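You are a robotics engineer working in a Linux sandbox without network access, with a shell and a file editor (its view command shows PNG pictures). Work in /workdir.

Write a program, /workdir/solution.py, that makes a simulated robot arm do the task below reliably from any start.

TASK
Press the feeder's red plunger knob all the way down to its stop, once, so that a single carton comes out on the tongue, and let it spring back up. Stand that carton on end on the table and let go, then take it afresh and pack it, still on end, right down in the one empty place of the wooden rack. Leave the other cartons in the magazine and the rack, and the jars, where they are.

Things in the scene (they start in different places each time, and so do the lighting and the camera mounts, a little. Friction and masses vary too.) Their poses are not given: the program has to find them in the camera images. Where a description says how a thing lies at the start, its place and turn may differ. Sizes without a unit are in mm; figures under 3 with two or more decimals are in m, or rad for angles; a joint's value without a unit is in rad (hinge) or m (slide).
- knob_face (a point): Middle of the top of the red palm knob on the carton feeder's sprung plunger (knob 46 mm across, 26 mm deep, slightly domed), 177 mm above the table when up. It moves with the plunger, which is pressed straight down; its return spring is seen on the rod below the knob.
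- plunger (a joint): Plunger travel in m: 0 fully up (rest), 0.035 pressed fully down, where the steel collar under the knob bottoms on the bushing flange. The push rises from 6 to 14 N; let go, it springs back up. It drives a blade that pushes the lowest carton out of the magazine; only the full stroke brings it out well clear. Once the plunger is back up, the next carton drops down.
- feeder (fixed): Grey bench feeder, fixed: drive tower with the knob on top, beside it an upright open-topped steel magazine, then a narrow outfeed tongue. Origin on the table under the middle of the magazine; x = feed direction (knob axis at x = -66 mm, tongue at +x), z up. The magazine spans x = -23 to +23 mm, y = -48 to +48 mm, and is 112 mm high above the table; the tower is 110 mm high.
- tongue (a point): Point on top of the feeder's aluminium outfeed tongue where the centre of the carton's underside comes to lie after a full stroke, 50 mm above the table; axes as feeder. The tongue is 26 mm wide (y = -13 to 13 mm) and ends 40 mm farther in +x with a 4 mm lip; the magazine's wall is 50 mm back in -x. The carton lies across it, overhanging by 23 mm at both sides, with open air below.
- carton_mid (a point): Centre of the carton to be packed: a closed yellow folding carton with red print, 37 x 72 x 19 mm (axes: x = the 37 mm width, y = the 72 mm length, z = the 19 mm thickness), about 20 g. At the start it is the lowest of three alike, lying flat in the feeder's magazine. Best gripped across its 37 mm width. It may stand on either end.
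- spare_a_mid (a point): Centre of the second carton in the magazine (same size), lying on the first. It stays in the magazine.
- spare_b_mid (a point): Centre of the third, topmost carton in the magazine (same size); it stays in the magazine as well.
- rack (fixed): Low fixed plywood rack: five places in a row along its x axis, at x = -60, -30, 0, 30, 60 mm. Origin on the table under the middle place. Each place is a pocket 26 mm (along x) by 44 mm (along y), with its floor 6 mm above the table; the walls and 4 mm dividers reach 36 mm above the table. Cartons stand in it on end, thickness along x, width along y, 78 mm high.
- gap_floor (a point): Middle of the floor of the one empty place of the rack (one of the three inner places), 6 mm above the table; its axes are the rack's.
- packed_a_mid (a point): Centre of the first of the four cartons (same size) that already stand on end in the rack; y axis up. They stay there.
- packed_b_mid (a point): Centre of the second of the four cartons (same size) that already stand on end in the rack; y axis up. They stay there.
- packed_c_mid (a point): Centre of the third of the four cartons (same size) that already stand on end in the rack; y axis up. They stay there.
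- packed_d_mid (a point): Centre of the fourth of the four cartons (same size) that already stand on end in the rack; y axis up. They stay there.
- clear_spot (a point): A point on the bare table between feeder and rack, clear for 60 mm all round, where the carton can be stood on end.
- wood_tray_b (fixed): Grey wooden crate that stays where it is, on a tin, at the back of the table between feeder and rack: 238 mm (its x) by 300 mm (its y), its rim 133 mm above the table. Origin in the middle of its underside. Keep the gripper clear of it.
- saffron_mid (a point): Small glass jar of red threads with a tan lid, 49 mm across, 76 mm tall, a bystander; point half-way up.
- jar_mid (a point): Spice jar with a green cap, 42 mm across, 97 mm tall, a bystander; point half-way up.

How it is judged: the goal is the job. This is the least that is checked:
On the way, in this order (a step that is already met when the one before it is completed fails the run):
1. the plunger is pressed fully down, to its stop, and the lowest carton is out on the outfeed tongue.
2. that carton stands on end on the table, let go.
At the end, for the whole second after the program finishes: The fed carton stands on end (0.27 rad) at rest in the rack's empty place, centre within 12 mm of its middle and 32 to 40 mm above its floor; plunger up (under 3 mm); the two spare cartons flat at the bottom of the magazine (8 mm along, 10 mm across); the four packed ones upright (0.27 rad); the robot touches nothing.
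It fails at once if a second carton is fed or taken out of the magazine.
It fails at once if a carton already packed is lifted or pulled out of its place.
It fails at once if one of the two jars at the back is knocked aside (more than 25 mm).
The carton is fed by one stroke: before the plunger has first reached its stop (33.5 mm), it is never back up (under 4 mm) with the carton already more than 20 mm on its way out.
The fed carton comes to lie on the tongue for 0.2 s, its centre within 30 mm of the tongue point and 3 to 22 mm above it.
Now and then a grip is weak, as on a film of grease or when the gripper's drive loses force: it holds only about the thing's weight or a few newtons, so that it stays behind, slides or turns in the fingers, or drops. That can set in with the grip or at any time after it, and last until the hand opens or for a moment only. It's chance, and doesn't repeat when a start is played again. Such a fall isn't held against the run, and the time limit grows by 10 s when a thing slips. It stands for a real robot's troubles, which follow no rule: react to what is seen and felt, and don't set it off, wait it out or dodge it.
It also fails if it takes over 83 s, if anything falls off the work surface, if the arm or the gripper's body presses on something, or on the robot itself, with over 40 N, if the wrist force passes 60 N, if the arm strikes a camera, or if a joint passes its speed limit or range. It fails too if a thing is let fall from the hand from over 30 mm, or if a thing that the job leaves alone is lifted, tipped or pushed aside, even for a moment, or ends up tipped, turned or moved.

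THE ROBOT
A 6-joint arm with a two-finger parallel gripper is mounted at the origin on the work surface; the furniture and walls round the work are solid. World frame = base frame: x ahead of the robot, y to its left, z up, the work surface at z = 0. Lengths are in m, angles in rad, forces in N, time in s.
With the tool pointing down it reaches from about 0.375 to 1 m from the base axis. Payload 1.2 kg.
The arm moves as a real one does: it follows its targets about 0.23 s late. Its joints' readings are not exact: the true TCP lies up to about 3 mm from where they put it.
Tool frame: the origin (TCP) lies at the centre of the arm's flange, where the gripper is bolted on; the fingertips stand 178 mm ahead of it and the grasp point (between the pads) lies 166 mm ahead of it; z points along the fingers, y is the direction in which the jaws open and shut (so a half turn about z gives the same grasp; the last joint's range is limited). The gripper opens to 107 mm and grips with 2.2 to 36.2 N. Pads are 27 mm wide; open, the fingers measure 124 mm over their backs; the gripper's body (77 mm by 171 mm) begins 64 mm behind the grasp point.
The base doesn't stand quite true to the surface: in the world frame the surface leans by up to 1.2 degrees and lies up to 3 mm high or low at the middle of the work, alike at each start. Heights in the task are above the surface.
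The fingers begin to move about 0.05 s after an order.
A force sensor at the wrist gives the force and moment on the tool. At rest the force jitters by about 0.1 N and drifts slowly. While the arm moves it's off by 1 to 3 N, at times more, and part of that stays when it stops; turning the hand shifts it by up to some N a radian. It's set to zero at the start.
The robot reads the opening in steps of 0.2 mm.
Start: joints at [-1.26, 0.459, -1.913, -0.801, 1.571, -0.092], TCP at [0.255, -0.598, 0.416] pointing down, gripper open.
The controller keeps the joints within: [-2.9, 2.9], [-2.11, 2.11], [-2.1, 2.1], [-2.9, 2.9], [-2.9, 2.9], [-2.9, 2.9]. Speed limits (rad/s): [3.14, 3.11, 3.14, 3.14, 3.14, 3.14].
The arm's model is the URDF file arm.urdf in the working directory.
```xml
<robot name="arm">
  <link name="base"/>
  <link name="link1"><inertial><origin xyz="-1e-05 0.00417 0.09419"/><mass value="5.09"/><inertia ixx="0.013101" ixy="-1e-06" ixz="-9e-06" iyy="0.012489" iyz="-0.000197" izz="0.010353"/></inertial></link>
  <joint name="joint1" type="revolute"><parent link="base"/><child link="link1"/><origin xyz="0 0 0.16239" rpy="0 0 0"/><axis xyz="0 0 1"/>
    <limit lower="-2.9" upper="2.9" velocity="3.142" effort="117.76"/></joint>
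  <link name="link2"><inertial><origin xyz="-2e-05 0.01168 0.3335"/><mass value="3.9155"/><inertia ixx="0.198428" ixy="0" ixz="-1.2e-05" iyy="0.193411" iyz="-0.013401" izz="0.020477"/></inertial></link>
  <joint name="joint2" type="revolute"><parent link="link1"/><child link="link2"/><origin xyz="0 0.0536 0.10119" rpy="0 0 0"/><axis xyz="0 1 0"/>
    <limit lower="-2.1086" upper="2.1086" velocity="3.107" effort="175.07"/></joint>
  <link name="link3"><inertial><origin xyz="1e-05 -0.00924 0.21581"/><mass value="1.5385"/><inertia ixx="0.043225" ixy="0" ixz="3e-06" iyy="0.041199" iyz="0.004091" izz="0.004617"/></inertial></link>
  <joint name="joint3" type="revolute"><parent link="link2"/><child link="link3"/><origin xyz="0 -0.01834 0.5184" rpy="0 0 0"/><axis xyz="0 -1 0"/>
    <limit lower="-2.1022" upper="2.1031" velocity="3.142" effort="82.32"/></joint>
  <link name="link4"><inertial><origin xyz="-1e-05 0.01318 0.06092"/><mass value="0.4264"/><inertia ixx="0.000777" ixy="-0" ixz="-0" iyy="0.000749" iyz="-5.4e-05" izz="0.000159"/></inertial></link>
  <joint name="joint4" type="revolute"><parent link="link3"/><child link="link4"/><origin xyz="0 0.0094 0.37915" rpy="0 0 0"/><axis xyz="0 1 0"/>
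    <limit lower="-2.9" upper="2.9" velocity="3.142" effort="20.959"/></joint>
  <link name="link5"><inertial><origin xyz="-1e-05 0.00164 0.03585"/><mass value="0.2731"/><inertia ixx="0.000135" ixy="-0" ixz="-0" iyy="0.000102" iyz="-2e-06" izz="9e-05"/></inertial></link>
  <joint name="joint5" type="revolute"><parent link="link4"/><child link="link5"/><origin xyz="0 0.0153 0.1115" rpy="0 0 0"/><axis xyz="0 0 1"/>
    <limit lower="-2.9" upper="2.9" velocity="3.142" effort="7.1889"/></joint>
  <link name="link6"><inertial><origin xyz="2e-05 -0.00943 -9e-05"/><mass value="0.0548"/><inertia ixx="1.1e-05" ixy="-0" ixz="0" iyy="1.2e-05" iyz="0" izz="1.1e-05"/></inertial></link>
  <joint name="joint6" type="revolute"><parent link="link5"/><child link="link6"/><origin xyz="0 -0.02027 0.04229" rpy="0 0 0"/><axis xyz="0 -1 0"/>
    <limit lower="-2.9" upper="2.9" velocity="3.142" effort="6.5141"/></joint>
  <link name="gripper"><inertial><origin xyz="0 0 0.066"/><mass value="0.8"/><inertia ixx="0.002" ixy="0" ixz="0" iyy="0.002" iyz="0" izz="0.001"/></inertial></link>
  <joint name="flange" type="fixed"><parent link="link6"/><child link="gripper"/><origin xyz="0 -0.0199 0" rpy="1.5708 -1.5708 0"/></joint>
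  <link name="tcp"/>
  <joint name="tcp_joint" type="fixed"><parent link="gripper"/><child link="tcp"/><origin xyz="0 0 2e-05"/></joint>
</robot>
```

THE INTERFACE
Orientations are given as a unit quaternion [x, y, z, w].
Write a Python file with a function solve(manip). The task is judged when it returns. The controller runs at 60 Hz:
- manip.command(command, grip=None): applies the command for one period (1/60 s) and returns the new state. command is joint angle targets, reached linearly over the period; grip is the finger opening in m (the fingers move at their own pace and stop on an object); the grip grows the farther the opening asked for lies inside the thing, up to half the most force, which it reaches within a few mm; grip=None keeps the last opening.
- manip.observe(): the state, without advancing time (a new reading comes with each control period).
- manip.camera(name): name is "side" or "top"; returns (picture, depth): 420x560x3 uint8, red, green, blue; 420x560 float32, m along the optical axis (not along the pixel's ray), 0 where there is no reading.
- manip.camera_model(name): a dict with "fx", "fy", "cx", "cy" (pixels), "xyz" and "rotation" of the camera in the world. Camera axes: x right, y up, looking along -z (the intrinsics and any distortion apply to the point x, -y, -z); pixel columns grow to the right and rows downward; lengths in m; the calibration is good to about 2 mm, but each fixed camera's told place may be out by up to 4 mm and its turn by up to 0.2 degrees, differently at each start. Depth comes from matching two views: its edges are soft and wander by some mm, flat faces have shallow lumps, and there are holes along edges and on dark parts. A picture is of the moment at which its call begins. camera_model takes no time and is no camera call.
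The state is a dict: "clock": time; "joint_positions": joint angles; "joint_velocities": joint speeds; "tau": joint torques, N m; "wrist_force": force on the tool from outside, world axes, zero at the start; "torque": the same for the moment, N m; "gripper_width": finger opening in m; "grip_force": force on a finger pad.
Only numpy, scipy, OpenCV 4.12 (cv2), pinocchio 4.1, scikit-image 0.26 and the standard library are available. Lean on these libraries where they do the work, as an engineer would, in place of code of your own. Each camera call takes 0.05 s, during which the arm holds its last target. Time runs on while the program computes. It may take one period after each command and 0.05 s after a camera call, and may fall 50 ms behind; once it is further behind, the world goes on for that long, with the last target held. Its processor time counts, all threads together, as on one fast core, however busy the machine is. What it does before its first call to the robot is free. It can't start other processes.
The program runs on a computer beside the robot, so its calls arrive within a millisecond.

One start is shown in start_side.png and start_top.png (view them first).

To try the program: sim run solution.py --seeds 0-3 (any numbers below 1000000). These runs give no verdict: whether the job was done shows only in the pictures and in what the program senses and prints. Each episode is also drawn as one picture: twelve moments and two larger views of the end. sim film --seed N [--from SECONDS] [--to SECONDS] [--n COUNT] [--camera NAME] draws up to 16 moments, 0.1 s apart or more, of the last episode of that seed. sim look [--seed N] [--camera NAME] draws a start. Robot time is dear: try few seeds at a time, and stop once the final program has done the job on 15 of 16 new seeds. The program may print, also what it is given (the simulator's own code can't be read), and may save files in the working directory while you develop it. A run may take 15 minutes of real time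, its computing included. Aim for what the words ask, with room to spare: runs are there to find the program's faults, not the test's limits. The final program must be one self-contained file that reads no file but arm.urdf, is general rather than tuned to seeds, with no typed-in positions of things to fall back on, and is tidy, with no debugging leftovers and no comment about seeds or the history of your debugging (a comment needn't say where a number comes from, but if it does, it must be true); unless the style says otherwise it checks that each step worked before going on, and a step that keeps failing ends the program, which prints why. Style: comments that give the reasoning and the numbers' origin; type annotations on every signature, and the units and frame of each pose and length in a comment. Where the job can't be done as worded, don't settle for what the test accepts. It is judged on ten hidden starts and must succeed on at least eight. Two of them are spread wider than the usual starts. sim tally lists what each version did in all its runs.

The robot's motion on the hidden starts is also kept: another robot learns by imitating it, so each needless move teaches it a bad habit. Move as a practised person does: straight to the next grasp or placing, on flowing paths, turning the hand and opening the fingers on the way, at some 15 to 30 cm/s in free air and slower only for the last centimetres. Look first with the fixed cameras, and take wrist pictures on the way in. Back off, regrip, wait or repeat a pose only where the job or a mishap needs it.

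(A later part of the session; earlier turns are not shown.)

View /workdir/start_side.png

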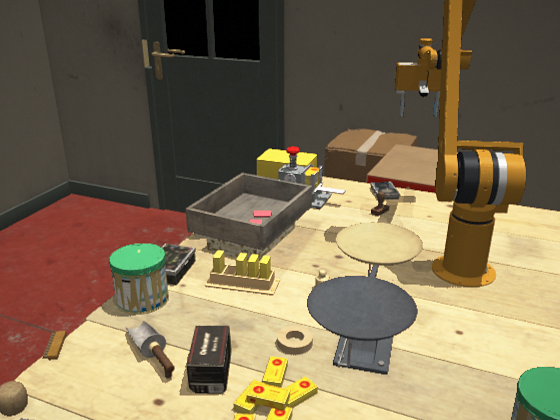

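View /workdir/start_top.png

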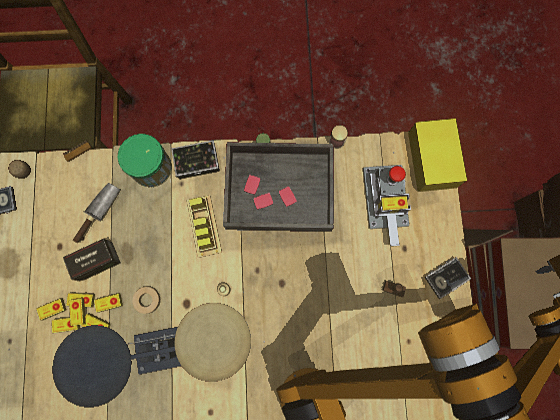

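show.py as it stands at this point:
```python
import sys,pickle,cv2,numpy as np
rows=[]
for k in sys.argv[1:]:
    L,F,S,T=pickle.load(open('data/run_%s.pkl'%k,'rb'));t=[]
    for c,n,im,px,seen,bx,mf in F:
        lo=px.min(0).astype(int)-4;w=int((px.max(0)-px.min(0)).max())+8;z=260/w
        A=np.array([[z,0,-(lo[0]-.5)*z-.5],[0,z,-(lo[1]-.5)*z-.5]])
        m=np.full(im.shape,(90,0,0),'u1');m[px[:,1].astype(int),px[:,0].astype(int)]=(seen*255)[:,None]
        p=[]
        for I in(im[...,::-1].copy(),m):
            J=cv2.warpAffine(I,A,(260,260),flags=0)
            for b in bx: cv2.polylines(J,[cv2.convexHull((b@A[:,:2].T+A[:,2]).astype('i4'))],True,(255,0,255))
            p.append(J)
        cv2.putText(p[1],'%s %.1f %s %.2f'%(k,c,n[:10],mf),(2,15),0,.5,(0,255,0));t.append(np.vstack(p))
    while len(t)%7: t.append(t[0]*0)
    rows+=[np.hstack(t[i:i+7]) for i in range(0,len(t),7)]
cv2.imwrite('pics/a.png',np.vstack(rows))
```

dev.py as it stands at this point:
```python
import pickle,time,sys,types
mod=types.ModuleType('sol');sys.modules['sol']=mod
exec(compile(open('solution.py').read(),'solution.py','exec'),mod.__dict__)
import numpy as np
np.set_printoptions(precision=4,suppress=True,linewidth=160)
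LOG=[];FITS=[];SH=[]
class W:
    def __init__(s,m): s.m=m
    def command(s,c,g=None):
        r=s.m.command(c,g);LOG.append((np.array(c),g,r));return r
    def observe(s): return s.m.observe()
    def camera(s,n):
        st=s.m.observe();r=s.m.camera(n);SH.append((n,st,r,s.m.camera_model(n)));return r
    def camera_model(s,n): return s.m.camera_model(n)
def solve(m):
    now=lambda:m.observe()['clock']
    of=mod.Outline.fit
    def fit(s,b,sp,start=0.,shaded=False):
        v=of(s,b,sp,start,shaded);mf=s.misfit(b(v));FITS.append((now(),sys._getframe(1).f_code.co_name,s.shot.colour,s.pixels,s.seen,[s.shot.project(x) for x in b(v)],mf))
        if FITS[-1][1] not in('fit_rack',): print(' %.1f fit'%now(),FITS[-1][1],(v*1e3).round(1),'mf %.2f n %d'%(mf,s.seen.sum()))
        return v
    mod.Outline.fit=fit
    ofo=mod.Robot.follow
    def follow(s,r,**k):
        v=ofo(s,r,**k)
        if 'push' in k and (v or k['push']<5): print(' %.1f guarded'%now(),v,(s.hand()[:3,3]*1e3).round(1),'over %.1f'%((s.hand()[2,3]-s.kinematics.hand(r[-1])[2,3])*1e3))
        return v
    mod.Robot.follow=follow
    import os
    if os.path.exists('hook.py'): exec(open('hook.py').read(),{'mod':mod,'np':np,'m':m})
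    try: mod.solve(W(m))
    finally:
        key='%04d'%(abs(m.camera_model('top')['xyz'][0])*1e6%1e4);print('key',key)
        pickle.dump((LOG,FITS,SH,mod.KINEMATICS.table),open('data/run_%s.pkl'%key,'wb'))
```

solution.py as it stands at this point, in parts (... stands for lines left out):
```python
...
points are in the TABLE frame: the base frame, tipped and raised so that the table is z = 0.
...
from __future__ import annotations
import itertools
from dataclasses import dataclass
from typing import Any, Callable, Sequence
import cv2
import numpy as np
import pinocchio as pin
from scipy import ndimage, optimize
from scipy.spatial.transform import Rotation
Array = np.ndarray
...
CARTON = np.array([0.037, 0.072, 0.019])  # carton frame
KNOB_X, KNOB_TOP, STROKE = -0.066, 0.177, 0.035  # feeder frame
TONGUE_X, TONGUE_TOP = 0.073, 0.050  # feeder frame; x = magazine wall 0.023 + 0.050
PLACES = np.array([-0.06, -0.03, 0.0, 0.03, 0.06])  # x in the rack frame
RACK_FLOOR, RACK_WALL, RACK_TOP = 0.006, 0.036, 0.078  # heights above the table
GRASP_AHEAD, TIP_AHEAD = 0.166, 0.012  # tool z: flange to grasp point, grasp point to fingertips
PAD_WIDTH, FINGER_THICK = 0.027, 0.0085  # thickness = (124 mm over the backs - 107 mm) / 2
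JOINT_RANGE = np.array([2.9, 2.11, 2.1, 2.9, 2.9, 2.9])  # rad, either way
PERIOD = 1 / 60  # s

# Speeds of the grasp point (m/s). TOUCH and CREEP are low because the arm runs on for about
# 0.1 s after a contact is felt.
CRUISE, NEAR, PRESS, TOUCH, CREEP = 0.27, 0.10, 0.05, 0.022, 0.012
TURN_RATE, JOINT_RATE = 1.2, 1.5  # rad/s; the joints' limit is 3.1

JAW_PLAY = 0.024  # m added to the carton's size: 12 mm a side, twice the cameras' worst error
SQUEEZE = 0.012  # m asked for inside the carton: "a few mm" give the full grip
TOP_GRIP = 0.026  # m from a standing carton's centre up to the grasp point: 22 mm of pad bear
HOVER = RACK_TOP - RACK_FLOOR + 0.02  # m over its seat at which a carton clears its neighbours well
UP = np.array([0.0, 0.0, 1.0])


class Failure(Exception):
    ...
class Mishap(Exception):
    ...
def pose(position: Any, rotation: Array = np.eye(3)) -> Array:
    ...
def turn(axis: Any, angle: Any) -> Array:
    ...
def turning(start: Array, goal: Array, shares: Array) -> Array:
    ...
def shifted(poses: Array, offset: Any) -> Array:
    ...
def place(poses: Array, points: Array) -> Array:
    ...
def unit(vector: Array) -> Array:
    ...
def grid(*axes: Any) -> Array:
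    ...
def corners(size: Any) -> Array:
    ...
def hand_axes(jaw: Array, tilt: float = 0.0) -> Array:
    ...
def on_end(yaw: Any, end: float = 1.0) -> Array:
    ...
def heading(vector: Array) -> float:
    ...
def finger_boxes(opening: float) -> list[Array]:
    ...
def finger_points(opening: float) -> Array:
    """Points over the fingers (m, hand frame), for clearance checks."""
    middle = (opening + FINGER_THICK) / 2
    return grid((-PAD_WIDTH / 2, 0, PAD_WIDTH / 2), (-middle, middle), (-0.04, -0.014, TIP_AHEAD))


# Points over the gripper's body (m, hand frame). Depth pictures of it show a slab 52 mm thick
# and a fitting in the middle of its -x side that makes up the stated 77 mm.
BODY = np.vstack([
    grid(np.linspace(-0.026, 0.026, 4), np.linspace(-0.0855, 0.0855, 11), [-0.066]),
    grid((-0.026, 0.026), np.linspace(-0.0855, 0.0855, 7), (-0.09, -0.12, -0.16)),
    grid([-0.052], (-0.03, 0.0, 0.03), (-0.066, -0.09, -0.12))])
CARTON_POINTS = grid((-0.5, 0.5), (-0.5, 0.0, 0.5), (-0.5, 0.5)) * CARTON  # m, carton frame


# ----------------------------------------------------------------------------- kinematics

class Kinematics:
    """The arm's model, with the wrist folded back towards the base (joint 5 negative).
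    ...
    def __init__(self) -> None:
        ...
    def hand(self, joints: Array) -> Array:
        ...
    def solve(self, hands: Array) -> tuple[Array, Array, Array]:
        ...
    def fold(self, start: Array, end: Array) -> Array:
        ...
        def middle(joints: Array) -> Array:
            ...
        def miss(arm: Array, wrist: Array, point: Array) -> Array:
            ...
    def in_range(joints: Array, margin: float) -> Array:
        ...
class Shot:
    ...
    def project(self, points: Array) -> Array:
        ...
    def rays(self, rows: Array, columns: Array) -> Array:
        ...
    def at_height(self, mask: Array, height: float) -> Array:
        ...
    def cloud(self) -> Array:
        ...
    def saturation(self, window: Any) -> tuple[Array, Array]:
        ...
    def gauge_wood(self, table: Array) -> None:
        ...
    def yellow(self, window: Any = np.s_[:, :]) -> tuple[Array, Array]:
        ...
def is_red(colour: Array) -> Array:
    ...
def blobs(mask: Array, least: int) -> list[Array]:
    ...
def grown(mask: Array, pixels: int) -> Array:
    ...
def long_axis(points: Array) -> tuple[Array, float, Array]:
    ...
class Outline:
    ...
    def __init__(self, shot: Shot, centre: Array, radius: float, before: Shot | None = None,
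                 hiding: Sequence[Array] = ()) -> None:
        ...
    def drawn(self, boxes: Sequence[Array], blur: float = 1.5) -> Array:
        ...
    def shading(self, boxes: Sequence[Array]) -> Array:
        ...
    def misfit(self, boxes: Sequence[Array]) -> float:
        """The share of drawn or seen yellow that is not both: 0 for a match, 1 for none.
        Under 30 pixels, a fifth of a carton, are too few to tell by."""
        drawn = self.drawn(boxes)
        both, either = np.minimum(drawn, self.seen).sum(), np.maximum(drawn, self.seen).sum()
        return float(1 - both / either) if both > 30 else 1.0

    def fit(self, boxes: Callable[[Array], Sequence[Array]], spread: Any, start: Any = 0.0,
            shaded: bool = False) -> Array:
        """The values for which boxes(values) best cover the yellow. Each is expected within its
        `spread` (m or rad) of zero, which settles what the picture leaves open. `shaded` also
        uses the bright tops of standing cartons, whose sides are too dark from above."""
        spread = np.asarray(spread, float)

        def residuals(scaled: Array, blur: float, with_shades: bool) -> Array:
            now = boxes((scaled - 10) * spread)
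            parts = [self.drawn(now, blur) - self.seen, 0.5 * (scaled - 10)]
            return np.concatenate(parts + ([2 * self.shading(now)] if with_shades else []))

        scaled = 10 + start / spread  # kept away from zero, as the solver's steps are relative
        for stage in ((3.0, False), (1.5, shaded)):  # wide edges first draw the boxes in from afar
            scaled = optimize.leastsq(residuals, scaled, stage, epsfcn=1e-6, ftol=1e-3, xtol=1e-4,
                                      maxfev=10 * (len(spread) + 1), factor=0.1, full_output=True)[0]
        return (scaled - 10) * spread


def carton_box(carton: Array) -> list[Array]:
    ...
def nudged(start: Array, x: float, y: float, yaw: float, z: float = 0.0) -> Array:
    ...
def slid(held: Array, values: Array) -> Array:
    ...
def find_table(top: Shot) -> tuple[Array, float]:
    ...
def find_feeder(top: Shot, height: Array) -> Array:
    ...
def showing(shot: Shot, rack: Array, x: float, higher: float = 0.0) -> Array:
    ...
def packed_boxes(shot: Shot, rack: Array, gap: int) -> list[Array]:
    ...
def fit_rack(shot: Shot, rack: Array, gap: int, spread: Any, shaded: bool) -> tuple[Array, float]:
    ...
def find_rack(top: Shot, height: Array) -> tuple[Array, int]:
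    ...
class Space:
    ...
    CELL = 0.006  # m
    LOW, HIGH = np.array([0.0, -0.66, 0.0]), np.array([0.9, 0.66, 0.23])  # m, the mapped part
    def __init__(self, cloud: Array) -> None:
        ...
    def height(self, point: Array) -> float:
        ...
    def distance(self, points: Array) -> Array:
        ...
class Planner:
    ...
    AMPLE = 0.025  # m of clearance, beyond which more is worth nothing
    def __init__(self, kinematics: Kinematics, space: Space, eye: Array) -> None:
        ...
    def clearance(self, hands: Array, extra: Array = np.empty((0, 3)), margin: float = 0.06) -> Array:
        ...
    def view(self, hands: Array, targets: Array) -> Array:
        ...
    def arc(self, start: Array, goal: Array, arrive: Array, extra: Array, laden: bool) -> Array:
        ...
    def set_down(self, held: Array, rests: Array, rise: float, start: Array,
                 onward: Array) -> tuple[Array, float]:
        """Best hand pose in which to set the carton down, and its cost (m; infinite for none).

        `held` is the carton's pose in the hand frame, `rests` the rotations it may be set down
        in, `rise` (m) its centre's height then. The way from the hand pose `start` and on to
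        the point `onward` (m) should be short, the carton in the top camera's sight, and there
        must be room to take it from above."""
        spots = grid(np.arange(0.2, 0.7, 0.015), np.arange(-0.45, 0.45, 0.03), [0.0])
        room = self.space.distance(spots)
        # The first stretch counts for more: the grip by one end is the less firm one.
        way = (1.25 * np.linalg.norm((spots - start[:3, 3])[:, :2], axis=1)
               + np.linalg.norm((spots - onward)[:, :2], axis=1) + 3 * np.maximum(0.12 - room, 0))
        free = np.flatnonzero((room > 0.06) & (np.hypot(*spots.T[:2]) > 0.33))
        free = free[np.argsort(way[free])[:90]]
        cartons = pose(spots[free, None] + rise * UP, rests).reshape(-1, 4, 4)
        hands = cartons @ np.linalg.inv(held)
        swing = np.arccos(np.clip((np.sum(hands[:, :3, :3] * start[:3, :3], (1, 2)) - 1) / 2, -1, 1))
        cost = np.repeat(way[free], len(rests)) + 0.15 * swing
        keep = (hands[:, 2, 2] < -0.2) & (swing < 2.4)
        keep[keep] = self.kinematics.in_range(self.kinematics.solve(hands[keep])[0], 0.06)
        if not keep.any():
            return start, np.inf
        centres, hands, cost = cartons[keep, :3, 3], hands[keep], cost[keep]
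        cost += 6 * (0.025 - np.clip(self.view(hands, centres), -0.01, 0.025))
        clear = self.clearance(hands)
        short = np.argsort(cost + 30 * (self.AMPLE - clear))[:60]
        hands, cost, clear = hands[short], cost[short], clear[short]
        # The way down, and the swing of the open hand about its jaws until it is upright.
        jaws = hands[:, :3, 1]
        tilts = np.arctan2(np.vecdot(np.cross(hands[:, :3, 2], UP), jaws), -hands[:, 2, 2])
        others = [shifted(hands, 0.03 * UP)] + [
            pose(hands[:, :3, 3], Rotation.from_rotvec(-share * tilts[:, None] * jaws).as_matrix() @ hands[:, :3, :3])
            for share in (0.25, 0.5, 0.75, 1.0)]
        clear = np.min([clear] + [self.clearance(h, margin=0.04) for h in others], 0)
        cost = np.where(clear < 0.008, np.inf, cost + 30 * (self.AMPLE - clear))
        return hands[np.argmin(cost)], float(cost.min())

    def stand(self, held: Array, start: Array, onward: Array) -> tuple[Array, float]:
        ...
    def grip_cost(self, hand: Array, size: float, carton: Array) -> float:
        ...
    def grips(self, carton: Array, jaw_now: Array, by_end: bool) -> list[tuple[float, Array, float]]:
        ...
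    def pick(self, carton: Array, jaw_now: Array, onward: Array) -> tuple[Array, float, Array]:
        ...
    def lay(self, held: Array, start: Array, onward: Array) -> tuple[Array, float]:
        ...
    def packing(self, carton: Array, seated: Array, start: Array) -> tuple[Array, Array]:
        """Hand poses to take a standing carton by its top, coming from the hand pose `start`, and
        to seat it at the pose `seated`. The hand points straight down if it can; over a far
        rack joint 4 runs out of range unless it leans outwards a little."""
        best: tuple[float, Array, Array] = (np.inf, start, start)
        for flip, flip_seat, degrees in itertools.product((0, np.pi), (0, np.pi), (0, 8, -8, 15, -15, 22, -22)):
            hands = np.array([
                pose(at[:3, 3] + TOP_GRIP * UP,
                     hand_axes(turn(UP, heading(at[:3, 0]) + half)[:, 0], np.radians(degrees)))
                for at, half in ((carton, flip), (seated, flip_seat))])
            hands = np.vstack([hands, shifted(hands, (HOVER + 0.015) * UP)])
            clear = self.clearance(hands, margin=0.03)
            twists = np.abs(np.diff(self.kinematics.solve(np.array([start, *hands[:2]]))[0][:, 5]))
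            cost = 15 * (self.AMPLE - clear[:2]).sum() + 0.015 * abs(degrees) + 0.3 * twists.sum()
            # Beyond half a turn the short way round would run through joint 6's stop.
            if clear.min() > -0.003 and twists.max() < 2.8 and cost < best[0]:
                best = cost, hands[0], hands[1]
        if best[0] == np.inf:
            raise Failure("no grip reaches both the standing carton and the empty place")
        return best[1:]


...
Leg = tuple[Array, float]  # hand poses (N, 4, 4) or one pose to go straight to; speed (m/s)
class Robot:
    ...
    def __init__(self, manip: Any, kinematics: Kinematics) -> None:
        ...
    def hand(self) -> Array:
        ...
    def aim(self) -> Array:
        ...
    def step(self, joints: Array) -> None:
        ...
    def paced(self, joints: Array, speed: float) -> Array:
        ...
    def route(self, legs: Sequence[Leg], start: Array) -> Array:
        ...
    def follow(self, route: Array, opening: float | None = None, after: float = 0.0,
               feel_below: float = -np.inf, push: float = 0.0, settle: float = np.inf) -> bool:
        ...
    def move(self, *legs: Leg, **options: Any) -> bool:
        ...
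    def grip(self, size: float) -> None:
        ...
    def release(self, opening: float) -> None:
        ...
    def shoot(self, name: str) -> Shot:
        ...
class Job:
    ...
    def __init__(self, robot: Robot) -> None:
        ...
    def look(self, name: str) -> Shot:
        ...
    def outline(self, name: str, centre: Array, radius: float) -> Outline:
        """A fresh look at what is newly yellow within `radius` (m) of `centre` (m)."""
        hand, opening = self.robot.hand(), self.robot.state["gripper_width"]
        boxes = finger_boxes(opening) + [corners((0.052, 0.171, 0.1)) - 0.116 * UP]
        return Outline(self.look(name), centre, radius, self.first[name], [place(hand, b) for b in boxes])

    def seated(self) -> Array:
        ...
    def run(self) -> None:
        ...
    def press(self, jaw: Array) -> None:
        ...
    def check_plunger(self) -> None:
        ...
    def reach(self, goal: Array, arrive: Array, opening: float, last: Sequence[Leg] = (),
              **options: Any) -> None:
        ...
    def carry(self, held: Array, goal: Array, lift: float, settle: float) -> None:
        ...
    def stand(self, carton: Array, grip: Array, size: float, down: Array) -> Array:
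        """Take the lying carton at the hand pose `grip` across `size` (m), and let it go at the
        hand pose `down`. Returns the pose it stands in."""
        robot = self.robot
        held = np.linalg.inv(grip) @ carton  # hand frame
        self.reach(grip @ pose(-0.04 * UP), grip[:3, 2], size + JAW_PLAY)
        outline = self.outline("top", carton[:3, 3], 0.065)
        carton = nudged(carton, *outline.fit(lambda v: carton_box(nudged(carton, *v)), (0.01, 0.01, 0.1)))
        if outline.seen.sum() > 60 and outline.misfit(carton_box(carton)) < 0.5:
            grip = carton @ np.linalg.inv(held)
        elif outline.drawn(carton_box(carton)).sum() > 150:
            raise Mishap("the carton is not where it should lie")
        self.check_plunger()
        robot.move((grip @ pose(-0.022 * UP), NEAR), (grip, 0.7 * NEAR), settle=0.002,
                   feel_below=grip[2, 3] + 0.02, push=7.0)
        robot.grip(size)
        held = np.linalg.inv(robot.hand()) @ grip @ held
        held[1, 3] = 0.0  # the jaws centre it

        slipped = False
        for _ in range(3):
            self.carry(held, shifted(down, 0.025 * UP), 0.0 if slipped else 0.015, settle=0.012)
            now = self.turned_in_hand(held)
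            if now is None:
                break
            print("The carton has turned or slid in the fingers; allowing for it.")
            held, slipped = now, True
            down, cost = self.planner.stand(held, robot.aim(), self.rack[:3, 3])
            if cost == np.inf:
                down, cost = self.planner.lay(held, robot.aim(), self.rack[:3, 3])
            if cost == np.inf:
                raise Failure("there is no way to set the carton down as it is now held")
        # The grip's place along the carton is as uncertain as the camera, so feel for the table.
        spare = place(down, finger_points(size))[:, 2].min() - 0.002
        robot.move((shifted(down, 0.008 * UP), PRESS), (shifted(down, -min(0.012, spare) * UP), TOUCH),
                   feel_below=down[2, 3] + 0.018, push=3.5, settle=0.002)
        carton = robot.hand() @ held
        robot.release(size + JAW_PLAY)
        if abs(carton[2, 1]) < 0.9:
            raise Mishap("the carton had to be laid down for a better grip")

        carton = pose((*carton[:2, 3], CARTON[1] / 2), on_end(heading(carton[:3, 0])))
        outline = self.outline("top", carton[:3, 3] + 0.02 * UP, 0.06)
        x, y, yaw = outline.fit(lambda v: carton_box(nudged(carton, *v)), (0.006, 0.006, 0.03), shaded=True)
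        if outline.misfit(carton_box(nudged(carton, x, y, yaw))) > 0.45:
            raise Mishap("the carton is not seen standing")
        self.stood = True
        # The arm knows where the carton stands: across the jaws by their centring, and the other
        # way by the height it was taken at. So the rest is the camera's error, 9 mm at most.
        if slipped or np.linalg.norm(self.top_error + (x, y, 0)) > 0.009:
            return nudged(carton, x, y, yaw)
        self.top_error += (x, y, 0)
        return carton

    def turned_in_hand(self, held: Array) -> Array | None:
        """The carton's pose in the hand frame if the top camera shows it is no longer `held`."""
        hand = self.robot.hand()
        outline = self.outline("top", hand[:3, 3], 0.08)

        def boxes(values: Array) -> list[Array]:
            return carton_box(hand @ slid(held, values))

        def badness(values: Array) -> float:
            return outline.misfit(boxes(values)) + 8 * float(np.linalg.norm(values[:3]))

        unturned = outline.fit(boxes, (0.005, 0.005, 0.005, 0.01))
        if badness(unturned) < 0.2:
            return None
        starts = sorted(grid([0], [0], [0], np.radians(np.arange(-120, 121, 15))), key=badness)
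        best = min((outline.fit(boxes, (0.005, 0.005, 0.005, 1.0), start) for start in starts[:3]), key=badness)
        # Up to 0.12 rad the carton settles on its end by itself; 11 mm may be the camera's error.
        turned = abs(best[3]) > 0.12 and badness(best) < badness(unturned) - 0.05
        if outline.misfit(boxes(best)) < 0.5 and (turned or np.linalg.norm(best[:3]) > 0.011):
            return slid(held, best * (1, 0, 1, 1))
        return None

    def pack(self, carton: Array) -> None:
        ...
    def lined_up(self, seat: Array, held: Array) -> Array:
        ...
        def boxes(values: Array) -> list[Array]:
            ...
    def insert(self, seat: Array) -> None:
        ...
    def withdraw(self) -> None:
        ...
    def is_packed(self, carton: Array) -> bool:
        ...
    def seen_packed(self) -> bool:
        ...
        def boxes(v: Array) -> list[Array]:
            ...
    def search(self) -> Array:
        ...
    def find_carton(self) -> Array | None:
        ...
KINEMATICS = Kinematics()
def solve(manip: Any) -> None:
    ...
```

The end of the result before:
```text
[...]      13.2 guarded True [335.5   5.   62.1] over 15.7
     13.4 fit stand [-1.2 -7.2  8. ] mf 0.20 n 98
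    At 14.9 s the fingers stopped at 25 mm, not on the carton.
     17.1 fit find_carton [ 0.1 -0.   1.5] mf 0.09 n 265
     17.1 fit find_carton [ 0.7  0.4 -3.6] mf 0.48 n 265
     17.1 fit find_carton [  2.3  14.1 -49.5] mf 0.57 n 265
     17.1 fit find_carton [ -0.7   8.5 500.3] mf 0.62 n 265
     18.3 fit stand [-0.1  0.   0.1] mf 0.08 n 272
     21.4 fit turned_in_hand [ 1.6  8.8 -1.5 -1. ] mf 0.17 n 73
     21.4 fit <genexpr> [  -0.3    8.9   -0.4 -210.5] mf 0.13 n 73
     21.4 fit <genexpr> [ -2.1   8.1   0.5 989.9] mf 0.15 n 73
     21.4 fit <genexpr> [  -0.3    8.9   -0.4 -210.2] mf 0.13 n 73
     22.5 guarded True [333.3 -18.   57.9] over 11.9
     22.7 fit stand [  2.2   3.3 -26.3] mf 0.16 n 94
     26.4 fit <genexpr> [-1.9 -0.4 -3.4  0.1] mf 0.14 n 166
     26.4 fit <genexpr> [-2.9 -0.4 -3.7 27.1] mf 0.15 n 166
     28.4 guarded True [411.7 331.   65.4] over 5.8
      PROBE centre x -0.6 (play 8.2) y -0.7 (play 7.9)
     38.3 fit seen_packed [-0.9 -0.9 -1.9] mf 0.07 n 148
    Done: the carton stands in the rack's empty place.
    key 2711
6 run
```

```bash
cd /workdir; rm hook.py; python show.py 2711
```

View /workdir/pics/a.png

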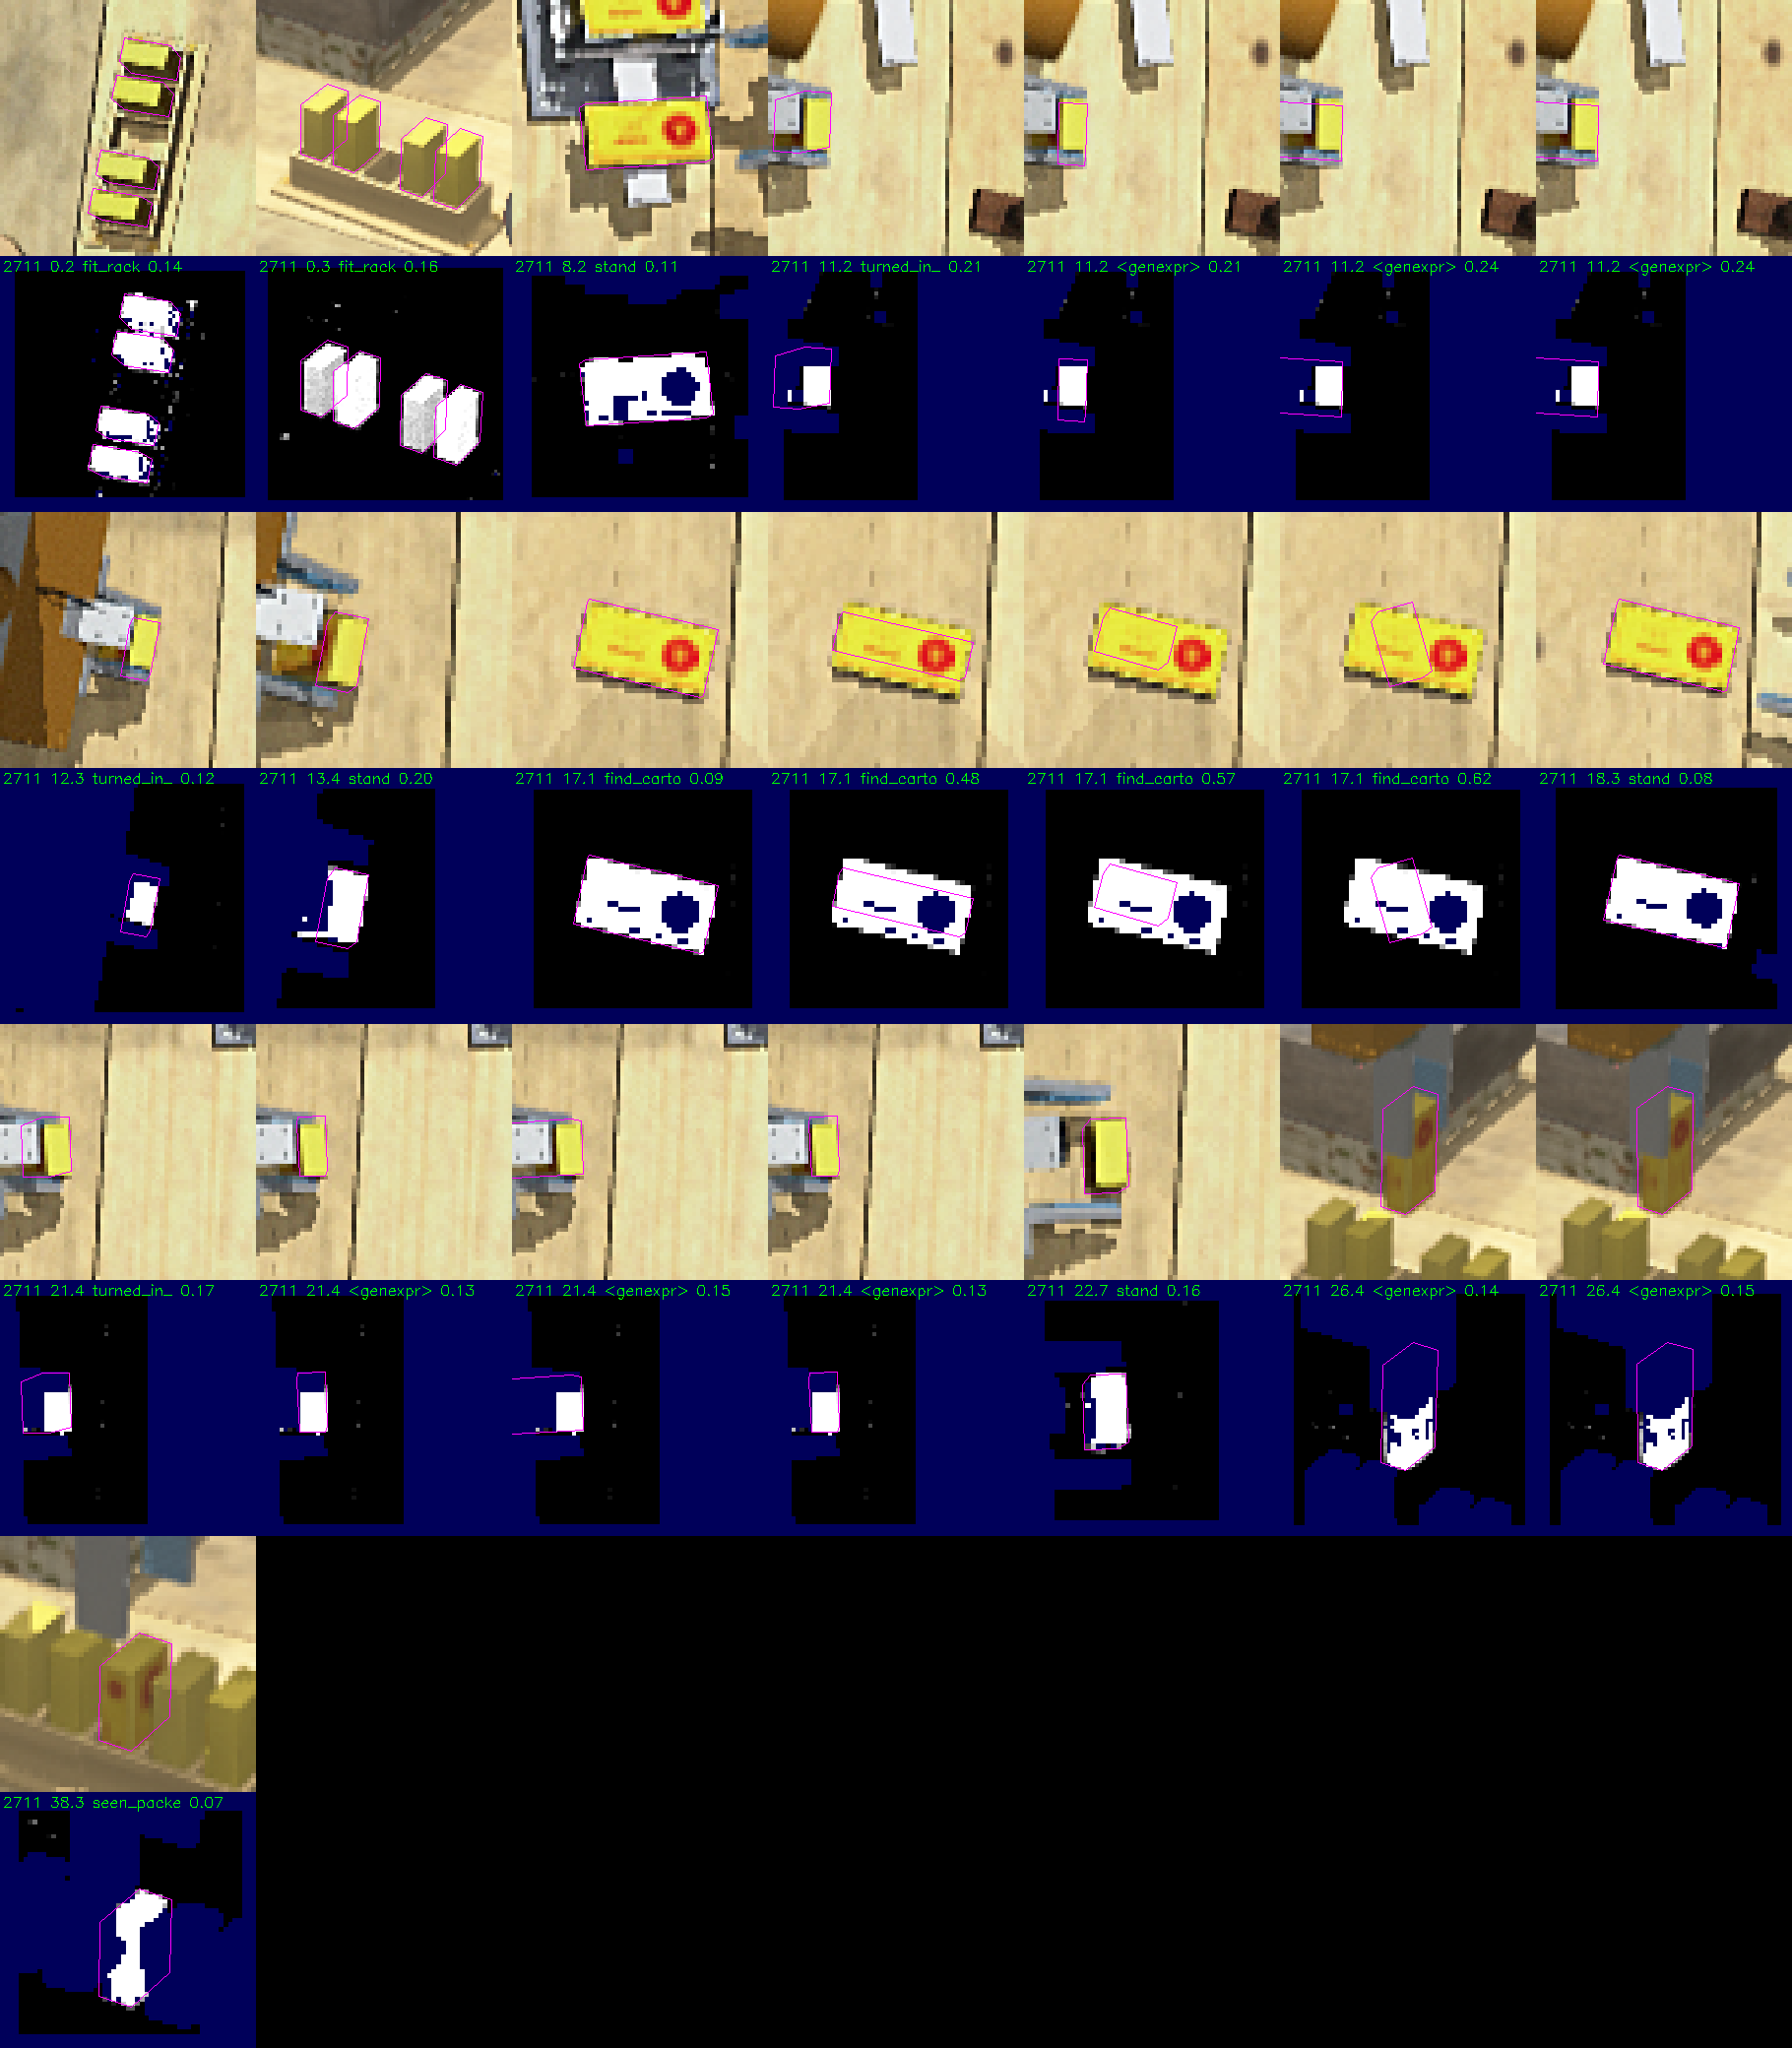

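```bash
cd /workdir; export OMP_NUM_THREADS=1; python - <<'E'
s=open('solution.py').read()
def rep(a,b):
    global s
    assert s.count(a)==1,a
    s=s.replace(a,b)
def between(a,b,new):
    global s
    assert s.count(a)==1,a
    i=s.index(a);j=s.index(b,i);s=s[:i]+new+s[j:]
rep("way = (1.25 * np","way = (1.5 * np")
rep('''        keep[keep] = self.kinematics.in_range(self.kinematics.solve(hands[keep])[0], 0.06)
''','''        joints, wrist = self.kinematics.solve(hands[keep])[0], self.kinematics.solve(start[None])[0][0, 5]
        keep[keep] = self.kinematics.in_range(joints, 0.06) & (np.abs(joints[:, 5] - wrist) < MOST_TWIST)
''')
rep("keep = (hands[:, 2, 2] < -0.2) & (swing < 2.4)","keep = (hands[:, 2, 2] < -0.2) & (swing < MOST_TWIST)")
rep('''            # Beyond half a turn the short way round would run through joint 6's stop.
''','')
rep("twists.max() < 2.8","twists.max() < MOST_TWIST")
rep('''
JAW_PLAY =''','''MOST_TWIST = 2.7  # rad in one move; near half a turn the short way may cross joint 6's stop

JAW_PLAY =''')
rep('''CARTON_POINTS =''','''BODY_BOXES = [grid((-0.026, 0.026), (-0.0855, 0.0855), (-0.166, -0.066)),
              grid((-0.054, -0.02), (-0.02, 0.02), (-0.12, -0.06))]  # the same, as corners
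CARTON_POINTS =''')
rep("finger_boxes(opening) + [corners((0.052, 0.171, 0.1)) - 0.116 * UP]","finger_boxes(opening) + BODY_BOXES")
rep('''    def fit(self''','''    def spill(self, boxes: Sequence[Array]) -> float:
        """Number of yellow pixels that lie outside the boxes."""
        return float(self.seen @ (1 - self.drawn(boxes)))

    def fit(self''')
between("        unturned = outline.fit","    def pack(",'''        # The hand hides much, so only yellow where there should be none counts as a sign:
        # 12 pixels, which is a strip one pixel deep along the carton's width.
        spread = (0.005, 0.001, 0.005)
        unturned = outline.fit(boxes, spread + (0.01,))
        far = 0.012  # m, more than the camera's error can account for
        if outline.spill(boxes(unturned)) < 12 and np.linalg.norm(unturned[:3]) < far:
            return None
        starts = sorted(grid([0], [0], [0], np.radians(np.arange(-120, 121, 15))), key=badness)
        best = min((outline.fit(boxes, spread + (1.0,), start) for start in starts[:3]), key=badness)
        # Up to 0.12 rad the carton settles on its end by itself; it topples beyond 0.26.
        turned = abs(best[3]) > 0.12 and outline.spill(boxes(best)) < outline.spill(boxes(unturned)) - 8
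        slid_far = np.linalg.norm(unturned[:3]) > far and (abs(best[3]) > 0.12 or np.linalg.norm(best[:3]) > far)
        if (turned or slid_far) and outline.misfit(boxes(best)) < 0.5:
            return slid(held, best * (1, 0, 1, 1))
        return None

''')
rep("camera's error, 9 mm at most.","camera's error, 12 mm at most.")
rep("(x, y, 0)) > 0.009","(x, y, 0)) > 0.012")
open('solution.py','w').write(s)
E
cat > hook.py <<'E'
key='%04d'%(abs(m.camera_model('top')['xyz'][0])*1e6%1e4)
sc={'8354':('drop',1,.75),'0575':('drop',2,1.3),'5360':('drop',2,2.0),'0796':('pivot',.45),'2329':('pivot',1.1),'6415':('rim',.0065),'5075':('drop',2,3.2),'2359':('drop',1,1.3)}.get(key,('none',))
print('SCENARIO',sc);st={'n':0,'t':None}
og=mod.Robot.grip
def grip(s,size):
    if sc[0]=='pivot' and st['n']==0:
        g=s.aim();s.move((g@mod.pose(np.zeros(3),mod.turn((0,1,0),-sc[1]*np.sign(g[1,2])*np.sign(g[0,1]))),.05),settle=.0005)
        for _ in range(25): s.step(s.target)
        print('  really',s.hand()[:3,2]);oh=s.hand;og(s,size);st['n']+=1
        def once(): s.hand=oh;return g
        s.hand=once;return
    og(s,size);st['n']+=1
    if sc[0]=='drop' and st['n']==sc[1]: st['t']=s.state['clock']+sc[2]
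mod.Robot.grip=grip
os_=mod.Robot.step
def step(s,q):
    if st['t'] and 0<s.state['clock']-st['t']<.25:
        o=s.opening;s.opening=.041;os_(s,q);s.opening=o
    else: os_(s,q)
mod.Robot.step=step
if sc[0]=='rim':
    oi=mod.Job.insert
    mod.Job.insert=lambda s,seat:oi(s,mod.shifted(seat,sc[1]*s.rack[:3,1]))
E
sed -i "s/FITS\[-1\]\[1\] not in('fit_rack',)/FITS[-1][1] not in('fit_rack','find_carton')/; s/'mf %.2f n %d'%(mf,s.seen.sum())/'mf %.2f n %d sp %d'%(mf,s.seen.sum(),s.spill(b(v)))/" dev.py
python - <<'E'
s=open('/workdir/dev.py').read()
s=s.replace("    import os\n","""    ofc=mod.Job.find_carton
    def fc(s):
        c=ofc(s);print(' %.1f found'%now(),None if c is None else (c[:3,3],c[2,:3].round(1),'yaw %.0f'%np.degrees(mod.heading(c[:3,0]))));return c
    mod.Job.find_carton=fc
    import os
""")
open('/workdir/dev.py','w').write(s)
E
sim run dev.py --seeds 0-7 | grep -v "drawn\|printed"
```

```text
seed 0: ran (14.44 s, 0.39 s of it while the program computed)
  peaks (forces smoothed over 0.04 s; joint_speed as a share of its limit): {'wrist_N': 34.86, 'joint_speed': 0.35}
    SCENARIO ('drop', 1, 0.75)
     6.5 guarded True [ 562.2 -236.4  154. ] over 14.0
     8.0 fit stand [ 0.6 -0.3  4.5] mf 0.12 n 275 sp 8
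    At 10.4 s the carton slipped out of the fingers.
     10.8 found None
     11.8 found (array([ 0.3905, -0.1372,  0.0095]), array([0., 0., 1.]), 'yaw 178')
     13.0 fit stand [-0.   0.1 -2.2] mf 0.10 n 249 sp 4
    At 13.1 s the hand ran into something.
    Stopped: the hand ran into something.
    key 8354
seed 1: ran (32.21 s, 0.36 s of it while the program computed)
  peaks (forces smoothed over 0.04 s; joint_speed as a share of its limit): {'wrist_N': 24.25, 'joint_speed': 0.48}
    SCENARIO ('drop', 2, 1.3)
     6.5 guarded True [ 514.2 -188.3  154.9] over 14.9
     8.0 fit stand [ 0.3 -0.6  7.8] mf 0.13 n 201 sp 8
     11.1 fit turned_in_hand [ 3.7  0.  -2.7 -0.2] mf 1.00 n 13 sp 2
     12.4 guarded True [ 334.9 -115.3   52.6] over 6.6
     12.6 fit stand [-3.5  1.8 -4.7] mf 0.11 n 89 sp 3
    At 15.9 s the carton slipped out of the fingers.
     16.2 found None
     17.4 found (array([0.3832, 0.1762, 0.0095]), array([0., 0., 1.]), 'yaw 159')
     19.4 fit stand [0. 0. 0.] mf 1.00 n 0 sp 0
     23.0 fit turned_in_hand [ 0.4 -0.3 -1.5  7.4] mf 0.13 n 70 sp 4
     24.3 guarded True [416.9 306.3  54.2] over 8.2
     24.5 fit stand [0.7 3.8 8.1] mf 0.13 n 105 sp 4
     27.9 fit <genexpr> [ 0.5  0.7 -2.7  0. ] mf 0.09 n 247 sp 4
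     27.9 fit <genexpr> [-0.4  0.7 -2.4 24.6] mf 0.09 n 247 sp 4
     29.9 guarded True [506.  396.4  67.9] over 7.7
     30.9 fit seen_packed [-0.3  0.7 -0.3] mf 0.06 n 108 sp 4
    Done: the carton stands in the rack's empty place.
    key 0575
seed 2: ran (33.12 s, 0.57 s of it while the program computed)
  peaks (forces smoothed over 0.04 s; joint_speed as a share of its limit): {'wrist_N': 24.08, 'joint_speed': 0.44}
    SCENARIO ('drop', 2, 2.0)
     6.4 guarded True [ 509.3 -246.4  154.7] over 14.7
     8.1 fit stand [ 1.3 -0.7  2.6] mf 0.11 n 267 sp 6
     11.2 fit turned_in_hand [ 2.2 -0.  -1.4 -0.1] mf 1.00 n 3 sp 2
     12.3 guarded True [334.9 -55.3  58. ] over 12.0
     12.5 fit stand [ 2.4  2.2 36.9] mf 0.13 n 39 sp 3
    At 16.3 s the carton slipped out of the fingers.
     16.7 fit seen_packed [ 13.8 -17.9 -44.3] mf 1.00 n 0 sp 0
     16.7 found (array([0.508 , 0.2422, 0.0185]), array([-1.,  0.,  0.]), 'yaw -145')
     18.1 found (array([0.5078, 0.242 , 0.0185]), array([-1.,  0.,  0.]), 'yaw -144')
     19.9 fit stand [ 0.4  0.  -6.9] mf 0.10 n 128 sp 6
     20.6 guarded True [490.3 266.1  38.7] over 15.2
     22.8 fit turned_in_hand [ 0.6 -0.2 -0.1  2.4] mf 0.15 n 53 sp 4
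     23.7 guarded True [379.  265.3  62.6] over 16.6
     24.0 fit stand [  2.4  14.  -27.3] mf 0.20 n 103 sp 7
     28.7 fit <genexpr> [-0.2 -0.1 -0.5 -0. ] mf 0.09 n 142 sp 7
     28.7 fit <genexpr> [  0.3  -0.1  -0.5 -11.8] mf 0.09 n 142 sp 8
     30.8 guarded True [534.2 388.7  68. ] over 5.5
     31.8 fit seen_packed [ 1.2 -1.4 -2.1] mf 0.05 n 222 sp 10
    Done: the carton stands in the rack's empty place.
    key 5360
seed 3: ran (29.84 s, 0.41 s of it while the program computed)
  peaks (forces smoothed over 0.04 s; joint_speed as a share of its limit): {'wrist_N': 22.97, 'joint_speed': 0.38}
    SCENARIO ('pivot', 0.45)
     6.5 guarded True [ 547.2 -268.2  153.9] over 13.9
     8.0 fit stand [ 0.6 -0.5  6.2] mf 0.12 n 243 sp 17
      really [-0.0025  0.075  -0.9972]
     12.2 fit turned_in_hand [-1.6  0.   1.4  0.2] mf 0.08 n 69 sp 3
     13.2 guarded True [ 291.1 -235.4   60.1] over 14.1
     13.4 fit stand [-2.6 -9.4 78.1] mf 0.47 n 185 sp 80
    At 13.4 s the carton is not seen standing.
     14.3 found (array([ 0.2849, -0.2598,  0.0095]), array([0., 0., 1.]), 'yaw 166')
     15.6 found (array([ 0.285 , -0.2599,  0.0095]), array([0., 0., 1.]), 'yaw 165')
     16.8 fit stand [  0.8   0.  -11.2] mf 0.11 n 150 sp 6
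     19.8 fit turned_in_hand [-1.5  0.  -1.2 -1.2] mf 0.09 n 74 sp 3
     21.0 guarded True [ 301.9 -161.9   56.4] over 10.4
     21.2 fit stand [ 0.3 -1.9 -2.6] mf 0.14 n 128 sp 4
     25.6 fit <genexpr> [ 1.3 -0.6 -0.6 -0.1] mf 0.10 n 258 sp 4
     25.6 fit <genexpr> [  2.2  -0.6  -0.1 -26.1] mf 0.10 n 258 sp 4
     27.5 guarded True [487.1 408.3  70.5] over 8.1
     28.5 fit seen_packed [-0.5  1.1 -0.9] mf 0.06 n 147 sp 4
    Done: the carton stands in the rack's empty place.
    key 0796
seed 4: ran (33.17 s, 0.43 s of it while the program computed)
  peaks (forces smoothed over 0.04 s; joint_speed as a share of its limit): {'wrist_N': 31.02, 'joint_speed': 0.38}
    SCENARIO ('pivot', 1.1)
     6.5 guarded True [ 595.3 -196.8  154.4] over 14.2
     8.0 fit stand [ 1.6 -0.4 10.9] mf 0.12 n 276 sp 4
      really [-0.0773 -0.2894 -0.9541]
     13.3 fit turned_in_hand [-0.7 -0.   0.4  0. ] mf 1.00 n 30 sp 3
     14.9 guarded False [320.7 -85.   47.9] over 1.9
     15.1 fit stand [-3.9  0.9 53.5] mf 0.26 n 49 sp 7
    At 17.0 s the fingers stopped at 25 mm, not on the carton.
     17.9 found (array([ 0.3209, -0.0716,  0.0095]), array([0., 0., 1.]), 'yaw 177')
     19.1 found (array([ 0.3214, -0.0714,  0.0095]), array([0., 0., 1.]), 'yaw 179')
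     20.6 fit stand [0.1 0.6 4.5] mf 0.11 n 141 sp 9
     23.6 fit turned_in_hand [-0.3 -0.5  1.9  8.7] mf 0.08 n 87 sp 2
     24.6 guarded True [333.6 -11.8  61. ] over 15.0
     24.8 fit stand [-0.8  1.9  6.7] mf 0.14 n 98 sp 4
     28.9 fit <genexpr> [ 1.4 -0.3 -3.7 -0.1] mf 0.18 n 104 sp 4
     28.9 fit <genexpr> [  3.6  -0.3  -3.6 -48.7] mf 0.18 n 104 sp 5
     30.9 guarded True [473.4 377.2  68. ] over 8.7
     31.9 fit seen_packed [-0.3 -0.4 -4.3] mf 0.13 n 171 sp 9
    Done: the carton stands in the rack's empty place.
    key 2329
seed 5: ran (23.5 s, 0.28 s of it while the program computed)
  peaks (forces smoothed over 0.04 s; joint_speed as a share of its limit): {'wrist_N': 23.82, 'joint_speed': 0.39}
    SCENARIO ('rim', 0.0065)
     6.4 guarded True [ 515.4 -214.   154.8] over 14.8
     7.9 fit stand [ 1.1 -0.5 -3.7] mf 0.15 n 193 sp 3
     11.0 fit turned_in_hand [ 2.1 -0.  -1.3 -0.1] mf 1.00 n 2 sp 2
     12.1 guarded True [335.  -55.4  57.4] over 11.4
     12.4 fit stand [-1.7  2.  20.2] mf 0.20 n 50 sp 5
     16.6 fit <genexpr> [ 1.2 -0.5 -2.3  0. ] mf 0.12 n 195 sp 3
     16.6 fit <genexpr> [  2.2  -0.6  -2.2 -22. ] mf 0.12 n 195 sp 3
     17.7 guarded True [510.2 396.7 100.8] over 40.1
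    The carton met the rim of its place; trying beside that.
     19.0 guarded True [510.1 392.7 100.8] over 40.1
    The carton met the rim of its place; trying beside that.
     21.2 guarded True [510.1 400.8  70.9] over 10.2
     22.2 fit seen_packed [-0.8 -1.7 -0.2] mf 0.06 n 155 sp 4
    Done: the carton stands in the rack's empty place.
    key 6415
seed 6: ran (19.09 s, 0.28 s of it while the program computed)
  peaks (forces smoothed over 0.04 s; joint_speed as a share of its limit): {'wrist_N': 23.81, 'joint_speed': 0.39}
    SCENARIO ('drop', 2, 3.2)
     6.5 guarded True [ 571.  -194.8  154.1] over 14.1
     8.1 fit stand [ 0.7 -0.9  5.7] mf 0.13 n 257 sp 4
     11.1 fit turned_in_hand [ 0.2 -0.  -0.2 -0. ] mf 0.14 n 34 sp 3
     12.0 guarded True [ 334.9 -115.4   62.3] over 16.3
     12.3 fit stand [-0.6 -0.6 11.1] mf 0.20 n 92 sp 4
     16.8 fit <genexpr> [-1.2 -0.3 -1.   0. ] mf 0.12 n 160 sp 4
     16.8 fit <genexpr> [-2.6 -0.2 -1.2 34. ] mf 0.12 n 160 sp 4
    At 17.4 s the carton slipped out of the fingers.
     17.8 fit seen_packed [-0.9  0.9  5.4] mf 0.05 n 171 sp 7
    Done: the carton stands in the rack's empty place.
    key 5075
seed 7: ran (25.4 s, 0.4 s of it while the program computed)
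  peaks (forces smoothed over 0.04 s; joint_speed as a share of its limit): {'wrist_N': 24.08, 'joint_speed': 0.4}
    SCENARIO ('drop', 1, 1.3)
     6.4 guarded True [ 505.6 -246.   154.3] over 14.3
     7.9 fit stand [ 0.9 -0.2 14.9] mf 0.13 n 233 sp 7
    At 10.9 s the carton slipped out of the fingers.
     11.6 found (array([ 0.3048, -0.1775,  0.0095]), array([0., 0., 1.]), 'yaw 155')
     12.5 fit stand [0.2 0.5 6.5] mf 0.09 n 238 sp 5
     15.5 fit turned_in_hand [0.7 0.  1.3 7.7] mf 0.12 n 82 sp 5
     16.4 guarded True [ 315.5 -101.1   61.6] over 15.6
     16.7 fit stand [  1.1   1.4 -12. ] mf 0.15 n 119 sp 5
     21.1 fit <genexpr> [ 0.4 -0.2 -2.9 -0. ] mf 0.11 n 122 sp 5
     21.1 fit <genexpr> [  1.7  -0.2  -2.8 -27.1] mf 0.11 n 122 sp 6
     23.1 guarded True [515.  334.4  66.9] over 6.8
     24.1 fit seen_packed [-1.3  2.2 -3.5] mf 0.12 n 189 sp 10
    Done: the carton stands in the rack's empty place.
    key 2359
8 run
```

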